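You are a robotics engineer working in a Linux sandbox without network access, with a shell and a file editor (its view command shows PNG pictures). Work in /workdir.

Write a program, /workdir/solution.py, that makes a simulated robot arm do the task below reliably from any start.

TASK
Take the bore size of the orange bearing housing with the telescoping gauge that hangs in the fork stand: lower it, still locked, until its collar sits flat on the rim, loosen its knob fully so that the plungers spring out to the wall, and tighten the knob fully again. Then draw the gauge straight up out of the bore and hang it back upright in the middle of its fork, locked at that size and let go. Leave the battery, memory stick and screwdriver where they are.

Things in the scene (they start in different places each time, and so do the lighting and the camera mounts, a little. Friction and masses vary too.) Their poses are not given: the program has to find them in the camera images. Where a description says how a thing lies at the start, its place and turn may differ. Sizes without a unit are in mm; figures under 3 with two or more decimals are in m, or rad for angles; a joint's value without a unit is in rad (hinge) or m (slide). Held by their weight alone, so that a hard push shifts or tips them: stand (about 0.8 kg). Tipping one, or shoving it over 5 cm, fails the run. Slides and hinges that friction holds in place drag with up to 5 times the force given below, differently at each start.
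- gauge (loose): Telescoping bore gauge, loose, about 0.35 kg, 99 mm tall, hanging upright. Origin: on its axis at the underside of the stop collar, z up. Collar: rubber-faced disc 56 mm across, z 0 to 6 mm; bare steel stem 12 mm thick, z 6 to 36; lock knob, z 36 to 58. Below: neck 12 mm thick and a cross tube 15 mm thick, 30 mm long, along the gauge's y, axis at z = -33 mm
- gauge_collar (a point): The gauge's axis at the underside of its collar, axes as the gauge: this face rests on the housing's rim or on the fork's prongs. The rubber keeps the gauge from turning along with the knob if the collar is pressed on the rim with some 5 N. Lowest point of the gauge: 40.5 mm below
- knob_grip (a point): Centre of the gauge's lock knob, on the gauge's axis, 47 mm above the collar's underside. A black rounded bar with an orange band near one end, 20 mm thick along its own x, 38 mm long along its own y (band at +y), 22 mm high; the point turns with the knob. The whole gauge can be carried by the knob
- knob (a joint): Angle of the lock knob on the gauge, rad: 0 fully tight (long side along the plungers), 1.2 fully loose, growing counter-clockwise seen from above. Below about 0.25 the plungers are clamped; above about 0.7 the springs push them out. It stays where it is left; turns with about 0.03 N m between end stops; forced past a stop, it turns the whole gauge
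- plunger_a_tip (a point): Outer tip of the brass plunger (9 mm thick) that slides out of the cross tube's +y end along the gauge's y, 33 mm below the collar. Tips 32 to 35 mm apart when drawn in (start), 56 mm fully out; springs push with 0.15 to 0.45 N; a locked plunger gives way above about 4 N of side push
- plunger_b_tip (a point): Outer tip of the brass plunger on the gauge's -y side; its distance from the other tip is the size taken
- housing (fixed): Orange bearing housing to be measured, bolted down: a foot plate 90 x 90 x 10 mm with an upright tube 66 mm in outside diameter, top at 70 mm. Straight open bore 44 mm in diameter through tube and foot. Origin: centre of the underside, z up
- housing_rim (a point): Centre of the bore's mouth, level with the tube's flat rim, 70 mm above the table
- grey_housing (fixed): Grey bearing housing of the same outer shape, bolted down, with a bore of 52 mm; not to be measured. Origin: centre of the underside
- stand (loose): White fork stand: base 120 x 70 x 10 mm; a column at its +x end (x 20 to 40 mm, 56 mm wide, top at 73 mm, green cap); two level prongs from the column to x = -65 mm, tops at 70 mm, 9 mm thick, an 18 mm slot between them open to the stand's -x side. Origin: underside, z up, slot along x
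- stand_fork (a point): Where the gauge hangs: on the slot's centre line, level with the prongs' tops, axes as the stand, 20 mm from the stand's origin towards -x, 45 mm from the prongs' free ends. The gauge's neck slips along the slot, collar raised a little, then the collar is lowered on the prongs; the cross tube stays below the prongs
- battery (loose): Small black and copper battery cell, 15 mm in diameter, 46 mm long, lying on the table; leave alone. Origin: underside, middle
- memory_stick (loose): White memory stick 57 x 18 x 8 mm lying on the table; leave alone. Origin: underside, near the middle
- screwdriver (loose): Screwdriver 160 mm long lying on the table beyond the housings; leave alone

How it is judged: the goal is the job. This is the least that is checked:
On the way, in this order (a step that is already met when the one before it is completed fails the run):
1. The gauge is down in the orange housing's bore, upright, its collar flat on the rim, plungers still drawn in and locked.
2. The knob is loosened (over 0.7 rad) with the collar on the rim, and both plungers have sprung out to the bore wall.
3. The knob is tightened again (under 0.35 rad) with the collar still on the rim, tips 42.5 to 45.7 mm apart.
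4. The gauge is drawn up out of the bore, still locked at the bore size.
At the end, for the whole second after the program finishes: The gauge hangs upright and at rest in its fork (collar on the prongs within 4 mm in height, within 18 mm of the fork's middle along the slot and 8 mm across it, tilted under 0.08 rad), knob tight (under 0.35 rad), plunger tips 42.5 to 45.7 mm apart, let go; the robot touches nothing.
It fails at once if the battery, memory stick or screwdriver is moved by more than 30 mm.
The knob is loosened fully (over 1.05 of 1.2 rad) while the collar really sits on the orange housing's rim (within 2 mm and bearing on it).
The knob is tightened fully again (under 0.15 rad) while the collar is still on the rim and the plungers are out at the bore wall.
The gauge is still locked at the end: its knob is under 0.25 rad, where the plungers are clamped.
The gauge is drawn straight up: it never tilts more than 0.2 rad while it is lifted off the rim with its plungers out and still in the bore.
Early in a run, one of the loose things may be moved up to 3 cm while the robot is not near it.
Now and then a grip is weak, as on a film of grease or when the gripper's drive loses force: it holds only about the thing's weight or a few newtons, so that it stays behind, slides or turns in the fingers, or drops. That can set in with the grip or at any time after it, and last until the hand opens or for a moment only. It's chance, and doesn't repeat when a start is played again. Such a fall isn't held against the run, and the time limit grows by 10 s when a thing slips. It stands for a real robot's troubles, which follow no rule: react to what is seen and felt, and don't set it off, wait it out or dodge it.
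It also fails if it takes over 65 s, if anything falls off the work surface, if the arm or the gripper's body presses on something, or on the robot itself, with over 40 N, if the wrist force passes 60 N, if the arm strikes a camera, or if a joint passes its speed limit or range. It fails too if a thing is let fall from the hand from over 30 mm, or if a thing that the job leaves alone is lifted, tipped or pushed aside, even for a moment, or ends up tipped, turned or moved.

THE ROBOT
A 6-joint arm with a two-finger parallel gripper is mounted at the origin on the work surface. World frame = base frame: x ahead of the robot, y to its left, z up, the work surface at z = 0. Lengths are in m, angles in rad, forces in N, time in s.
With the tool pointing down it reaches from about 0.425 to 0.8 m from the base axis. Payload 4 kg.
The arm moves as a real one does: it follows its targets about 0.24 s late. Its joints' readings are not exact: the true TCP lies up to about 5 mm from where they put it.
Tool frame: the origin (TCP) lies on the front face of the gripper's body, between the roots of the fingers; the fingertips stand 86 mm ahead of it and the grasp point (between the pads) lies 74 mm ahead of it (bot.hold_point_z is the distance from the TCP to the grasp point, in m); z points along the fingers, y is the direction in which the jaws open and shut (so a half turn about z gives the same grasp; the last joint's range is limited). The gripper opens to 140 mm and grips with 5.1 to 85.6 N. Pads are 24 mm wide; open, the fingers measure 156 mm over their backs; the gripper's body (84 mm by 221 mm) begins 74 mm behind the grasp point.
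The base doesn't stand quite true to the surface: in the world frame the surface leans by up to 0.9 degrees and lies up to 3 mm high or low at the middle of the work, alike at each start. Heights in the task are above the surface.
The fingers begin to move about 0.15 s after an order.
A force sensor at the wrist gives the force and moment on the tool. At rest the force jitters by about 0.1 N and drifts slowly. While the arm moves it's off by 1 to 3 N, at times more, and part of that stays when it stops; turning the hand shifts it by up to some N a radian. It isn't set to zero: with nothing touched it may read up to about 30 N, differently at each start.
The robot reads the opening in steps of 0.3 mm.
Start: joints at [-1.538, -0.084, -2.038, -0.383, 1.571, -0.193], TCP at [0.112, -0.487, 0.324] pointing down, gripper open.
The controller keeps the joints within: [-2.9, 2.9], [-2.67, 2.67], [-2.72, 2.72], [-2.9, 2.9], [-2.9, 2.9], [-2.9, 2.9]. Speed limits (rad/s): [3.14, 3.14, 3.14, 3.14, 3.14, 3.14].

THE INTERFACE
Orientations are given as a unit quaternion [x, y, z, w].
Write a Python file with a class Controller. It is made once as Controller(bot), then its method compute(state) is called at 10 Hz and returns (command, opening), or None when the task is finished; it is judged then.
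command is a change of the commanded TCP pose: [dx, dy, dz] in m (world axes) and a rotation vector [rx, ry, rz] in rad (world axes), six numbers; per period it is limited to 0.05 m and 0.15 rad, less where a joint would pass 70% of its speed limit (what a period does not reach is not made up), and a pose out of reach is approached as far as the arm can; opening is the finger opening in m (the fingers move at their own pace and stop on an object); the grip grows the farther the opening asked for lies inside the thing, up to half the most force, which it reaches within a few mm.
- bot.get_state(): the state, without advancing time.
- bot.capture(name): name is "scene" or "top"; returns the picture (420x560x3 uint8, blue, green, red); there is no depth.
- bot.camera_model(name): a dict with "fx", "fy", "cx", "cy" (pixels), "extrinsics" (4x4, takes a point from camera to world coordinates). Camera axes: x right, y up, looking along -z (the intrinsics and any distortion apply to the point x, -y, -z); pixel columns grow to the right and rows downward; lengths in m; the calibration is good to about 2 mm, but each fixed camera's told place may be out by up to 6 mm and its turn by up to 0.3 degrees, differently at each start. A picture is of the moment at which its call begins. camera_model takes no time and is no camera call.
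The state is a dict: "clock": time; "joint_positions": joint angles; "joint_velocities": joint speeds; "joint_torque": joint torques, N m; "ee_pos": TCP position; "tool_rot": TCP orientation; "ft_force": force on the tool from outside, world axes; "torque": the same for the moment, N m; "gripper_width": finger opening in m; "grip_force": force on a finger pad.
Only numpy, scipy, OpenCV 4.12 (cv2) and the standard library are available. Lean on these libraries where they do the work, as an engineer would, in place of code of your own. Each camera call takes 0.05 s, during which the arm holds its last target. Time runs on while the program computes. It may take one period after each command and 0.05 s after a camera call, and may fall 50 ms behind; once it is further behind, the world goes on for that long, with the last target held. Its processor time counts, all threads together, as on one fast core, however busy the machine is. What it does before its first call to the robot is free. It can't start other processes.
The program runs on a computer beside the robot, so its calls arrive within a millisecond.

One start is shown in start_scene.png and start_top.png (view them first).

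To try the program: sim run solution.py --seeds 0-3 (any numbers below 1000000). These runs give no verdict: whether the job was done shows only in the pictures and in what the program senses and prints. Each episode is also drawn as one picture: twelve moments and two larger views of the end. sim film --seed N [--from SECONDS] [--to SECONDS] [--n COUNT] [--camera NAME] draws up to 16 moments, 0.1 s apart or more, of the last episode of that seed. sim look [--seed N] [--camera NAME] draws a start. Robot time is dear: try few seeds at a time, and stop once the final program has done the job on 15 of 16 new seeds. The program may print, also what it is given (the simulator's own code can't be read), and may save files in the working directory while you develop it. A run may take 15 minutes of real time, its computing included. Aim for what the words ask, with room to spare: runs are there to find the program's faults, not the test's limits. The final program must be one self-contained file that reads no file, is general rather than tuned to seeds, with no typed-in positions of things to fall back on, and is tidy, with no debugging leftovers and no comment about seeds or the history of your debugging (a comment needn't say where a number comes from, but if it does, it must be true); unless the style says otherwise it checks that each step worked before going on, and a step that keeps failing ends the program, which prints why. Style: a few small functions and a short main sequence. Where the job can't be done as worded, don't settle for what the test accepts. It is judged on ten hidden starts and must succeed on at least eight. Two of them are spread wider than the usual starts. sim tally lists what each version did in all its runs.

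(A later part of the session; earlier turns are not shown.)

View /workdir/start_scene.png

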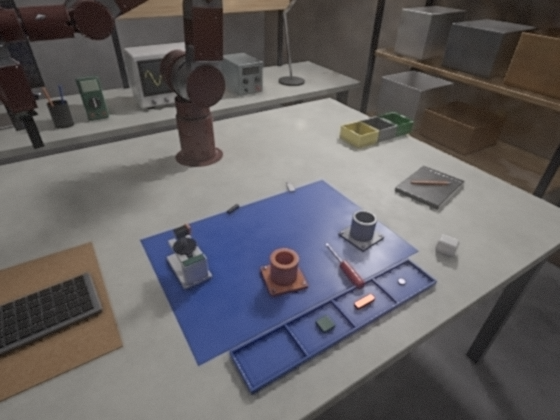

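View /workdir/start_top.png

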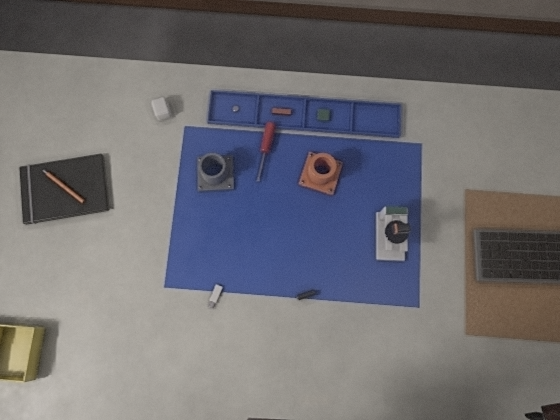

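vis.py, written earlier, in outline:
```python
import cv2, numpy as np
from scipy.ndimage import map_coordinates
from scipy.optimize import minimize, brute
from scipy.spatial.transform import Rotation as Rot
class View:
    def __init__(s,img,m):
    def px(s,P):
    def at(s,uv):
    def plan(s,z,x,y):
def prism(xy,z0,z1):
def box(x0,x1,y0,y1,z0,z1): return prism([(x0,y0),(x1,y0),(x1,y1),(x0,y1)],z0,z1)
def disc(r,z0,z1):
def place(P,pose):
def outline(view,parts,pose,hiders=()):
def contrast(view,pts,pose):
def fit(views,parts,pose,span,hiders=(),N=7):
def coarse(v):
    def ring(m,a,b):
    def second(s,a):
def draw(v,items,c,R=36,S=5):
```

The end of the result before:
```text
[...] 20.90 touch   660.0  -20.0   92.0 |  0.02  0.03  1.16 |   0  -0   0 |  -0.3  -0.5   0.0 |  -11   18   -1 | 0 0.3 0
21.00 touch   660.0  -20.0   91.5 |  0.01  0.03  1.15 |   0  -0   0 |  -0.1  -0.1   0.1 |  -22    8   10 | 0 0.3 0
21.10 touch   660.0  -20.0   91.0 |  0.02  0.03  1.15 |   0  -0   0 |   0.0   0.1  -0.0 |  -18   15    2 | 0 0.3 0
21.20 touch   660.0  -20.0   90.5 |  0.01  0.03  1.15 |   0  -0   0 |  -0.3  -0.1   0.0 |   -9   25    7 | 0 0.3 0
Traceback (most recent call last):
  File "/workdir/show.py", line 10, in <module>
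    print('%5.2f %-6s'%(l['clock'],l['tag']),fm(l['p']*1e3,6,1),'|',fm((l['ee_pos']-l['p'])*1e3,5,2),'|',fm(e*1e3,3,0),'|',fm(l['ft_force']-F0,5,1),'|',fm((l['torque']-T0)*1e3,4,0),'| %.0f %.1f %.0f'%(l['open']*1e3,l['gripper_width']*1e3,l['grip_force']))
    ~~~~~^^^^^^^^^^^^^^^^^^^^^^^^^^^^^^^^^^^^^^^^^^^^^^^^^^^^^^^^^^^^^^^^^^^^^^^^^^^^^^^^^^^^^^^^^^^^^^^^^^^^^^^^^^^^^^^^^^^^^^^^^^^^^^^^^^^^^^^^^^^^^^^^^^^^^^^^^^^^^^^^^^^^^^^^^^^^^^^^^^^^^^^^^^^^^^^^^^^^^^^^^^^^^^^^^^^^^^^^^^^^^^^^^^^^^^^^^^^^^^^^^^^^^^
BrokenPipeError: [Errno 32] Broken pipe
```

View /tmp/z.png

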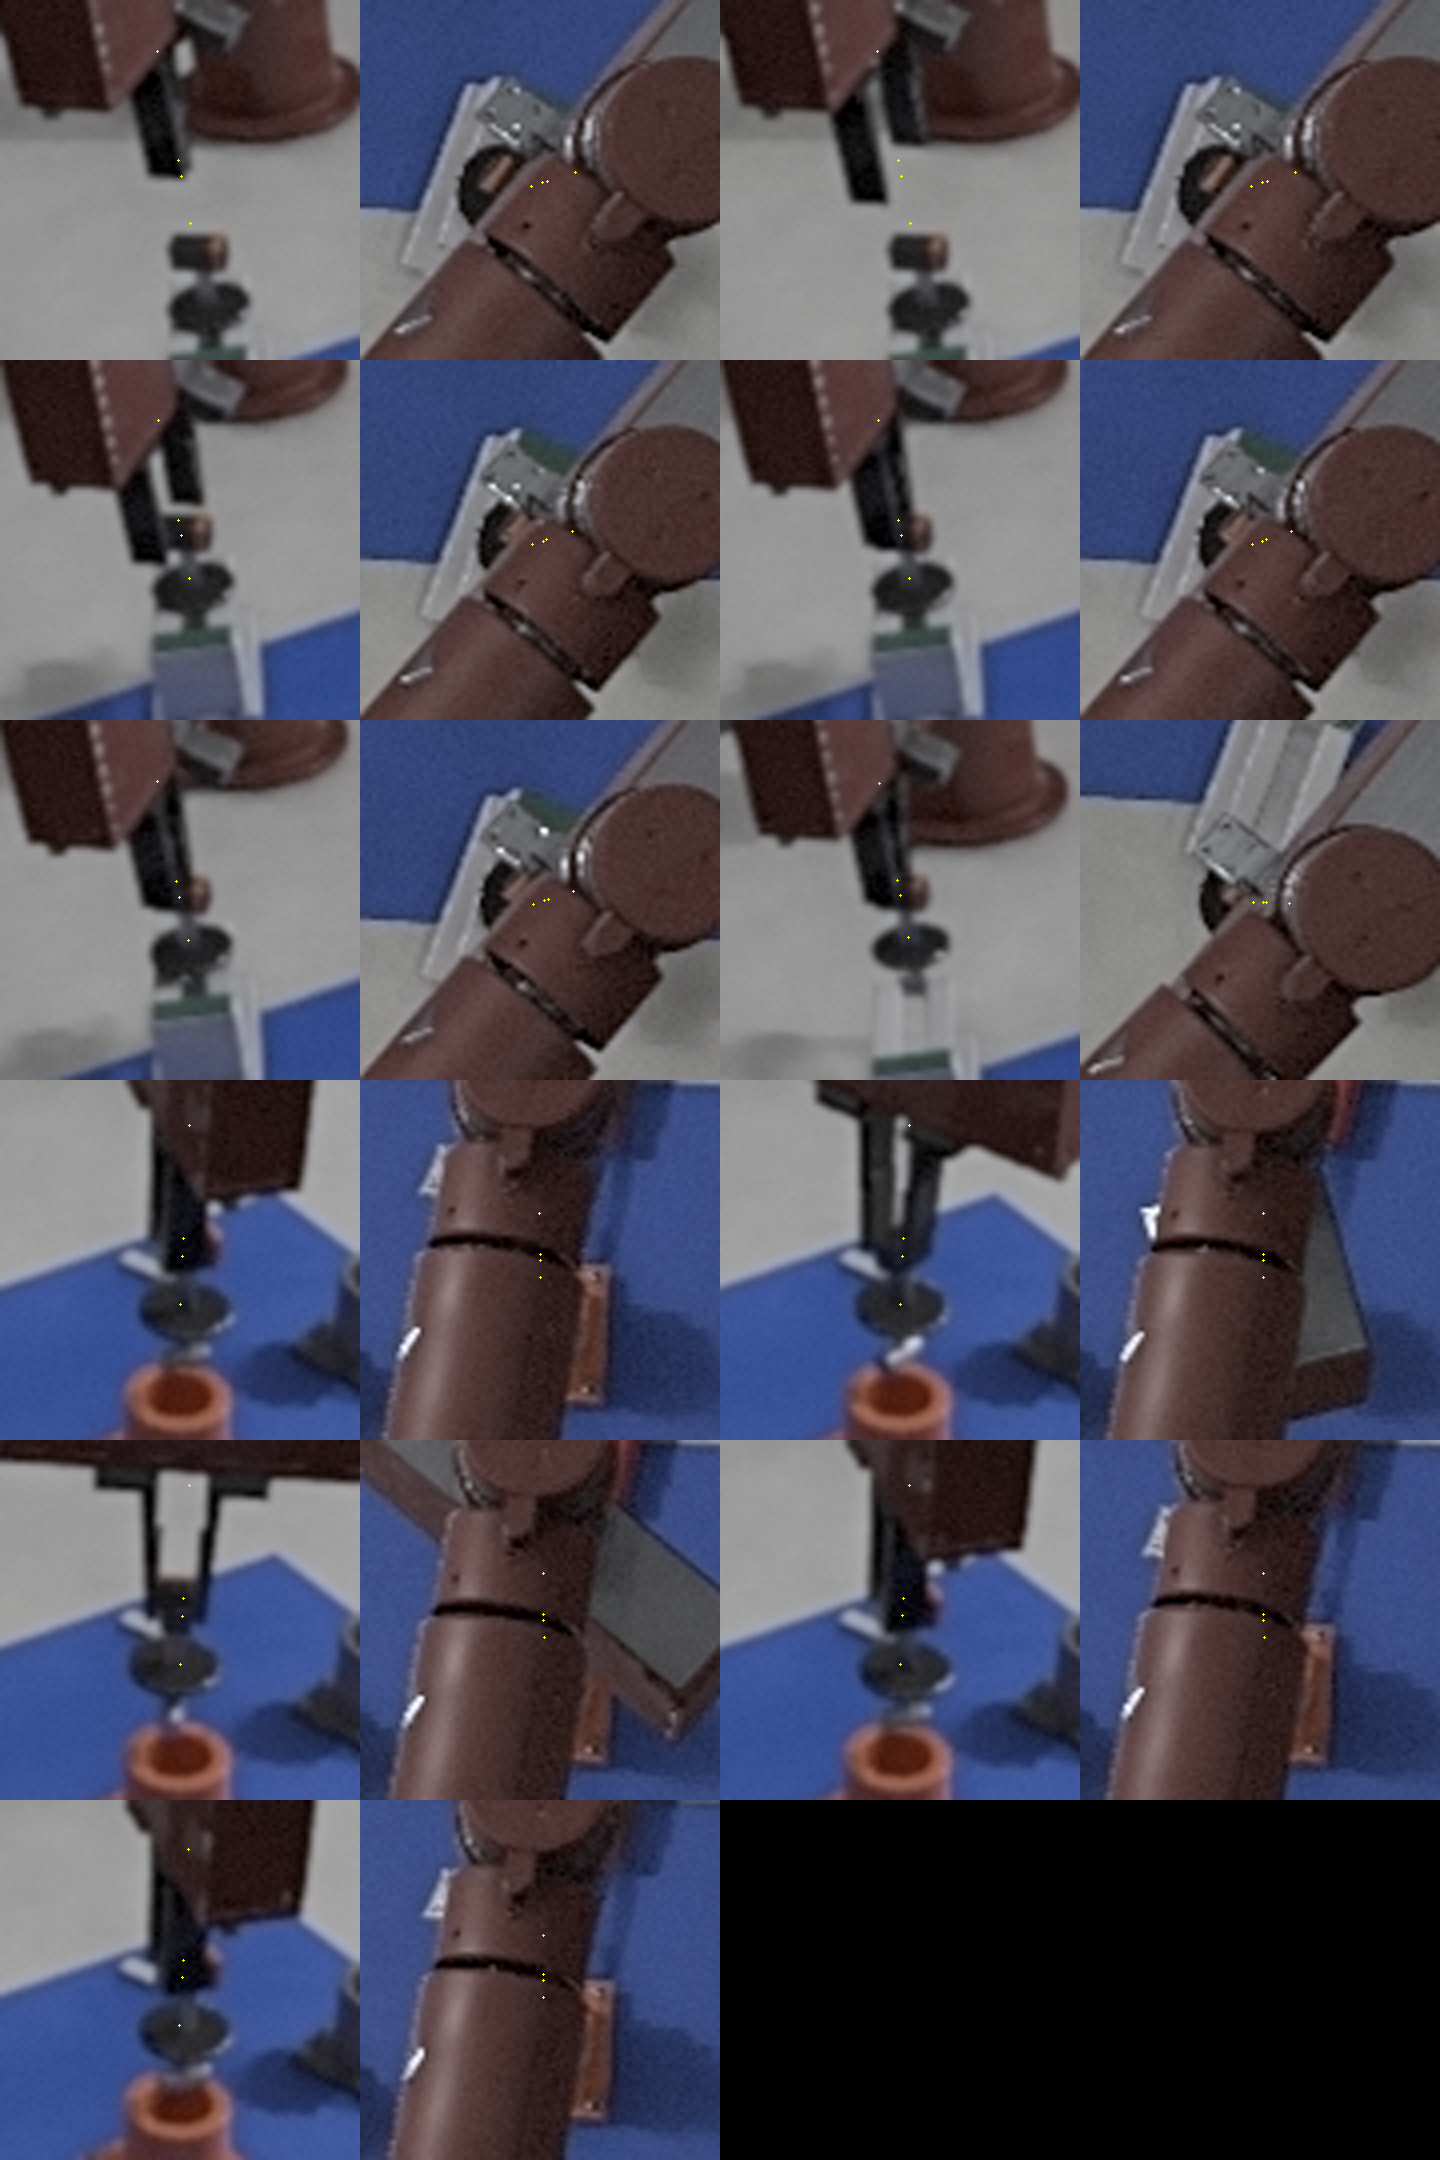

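```bash
cd /workdir; cat > /tmp/t4.py <<'E'
import sys,glob,pickle; sys.path.insert(0,'/workdir')
from vis import *
np.set_printoptions(precision=1,suppress=True,linewidth=220)
I=[]
def fingers(w,t=8): 
    return [box(a,a+t,-12,12,0,50) for a in (-w/2-t,w/2)]
fs=sorted(glob.glob('data/e*.pkl'))
for f in fs:
  log,pics,M=pickle.load(open(f,'rb'))
  for tag,st,t,s in pics:
    if tag not in('f','open','closed') and not (tag=='touch' and st['ee_pos'][0]>.6 and st['ee_pos'][1]<0): continue
    v=View(s,M['scene']); R=Rot.from_quat(st['tool_rot']).as_matrix()
    p=np.r_[st['ee_pos']-[0,0,.081],np.arctan2(R[1,0],R[0,0])+np.pi/2]
    F=fingers(st['gripper_width']*1e3)
    q,c=fit([v],F,p,[.015,.015,0,0],N=13); print(tag,(q-p)*1e3,c)
    I.append(draw(v,[(place(outline(v,F,q)[::2,0],q),(0,255,255))],p+[0,0,.04,0],R=30,S=6))
mont(I,4,'/tmp/z.png')
E
python3 /tmp/t4.py
```

View /tmp/z.png

```text
closed [ 0.2 -5.3  0.   0. ] 0.5447618961334229
open [-4.3 -4.9  0.   0. ] 0.6232836246490479
touch [-2.2 -7.7  0.   0. ] 0.3599059581756592
touch [-3.3  1.4  0.   0. ] 0.42837855219841003
f [-9.1  4.8  0.   0. ] 0.5650845766067505
f [-8.4  4.3  0.   0. ] 0.6479913592338562
f [-8.3  4.   0.   0. ] 0.7003359198570251
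touch [-13.9  -5.2   0.    0. ] 0.3855486214160919
touch [-0.9  2.9  0.   0. ] 0.4932235777378082
f [-1.8  3.3  0.   0. ] 0.5683546662330627
f [0.4 3.  0.  0. ] 0.6707019805908203
f [2.3 1.6 0.  0. ] 0.7875015139579773
```

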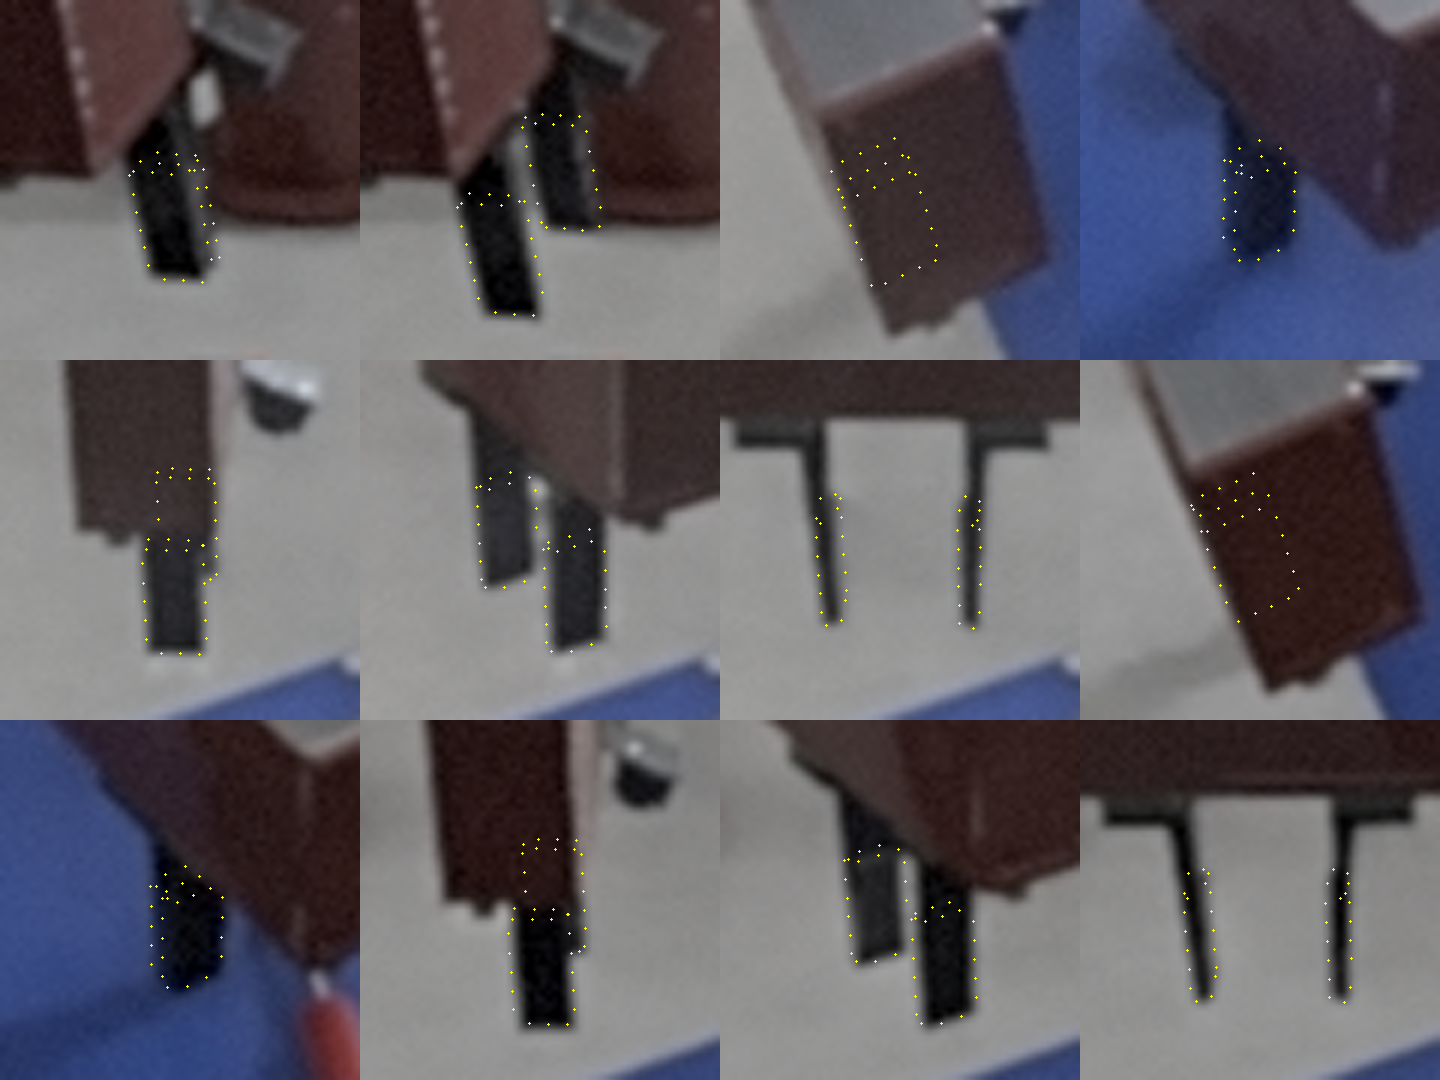

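```bash
cd /workdir; cat > /tmp/t4.py <<'E'
import sys,glob,pickle; sys.path.insert(0,'/workdir')
from vis import *
np.set_printoptions(precision=1,suppress=True,linewidth=220)
I=[]
def fingers(w,t=6): 
    return [box(a,a+t,-12,12,0,40) for a in (-w/2-t,w/2)]
BODY=box(-110,110,-42,42,86,160)
fs=sorted(glob.glob('data/e*.pkl'))
for f in fs:
  log,pics,M=pickle.load(open(f,'rb'))
  for tag,st,t,s in pics:
    if tag not in('f','open','turn','over'): continue
    v=View(s,M['scene']); R=Rot.from_quat(st['tool_rot']).as_matrix()
    p=np.r_[st['ee_pos']-[0,0,.081],np.arctan2(R[1,0],R[0,0])+np.pi/2]
    F=fingers(st['gripper_width']*1e3)
    q,c=fit([v],F,p,[.015,.015,0,0],N=13); print(tag,(q-p)*1e3,c)
    I.append(draw(v,[(place(outline(v,F+[BODY],q)[::2,0],q),(0,255,255))],p+[0,0,.08,0],R=60,S=4))
mont(I,3,'/tmp/z.png')
E
python3 /tmp/t4.py
```

View /tmp/z.png

```text
open [-1.3 -5.8  0.   0. ] 0.6200843453407288
over [ 0.1 -4.9  0.   0. ] 0.5198719501495361
turn [-10.4   3.3   0.    0. ] 0.5363136529922485
turn [-36.3  16.4   0.    0. ] 0.707471489906311
turn [ 1.9 -6.4  0.   0. ] 0.5156659483909607
f [-7.3  3.4  0.   0. ] 0.5557011365890503
f [-9.6  5.   0.   0. ] 0.6374683380126953
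f [-6.2  3.2  0.   0. ] 0.656460165977478
f [1.1 1.4 0.  0. ] 0.5745039582252502
f [1.  2.4 0.  0. ] 0.6584768295288086
f [2.8 1.8 0.  0. ] 0.8010750412940979
```

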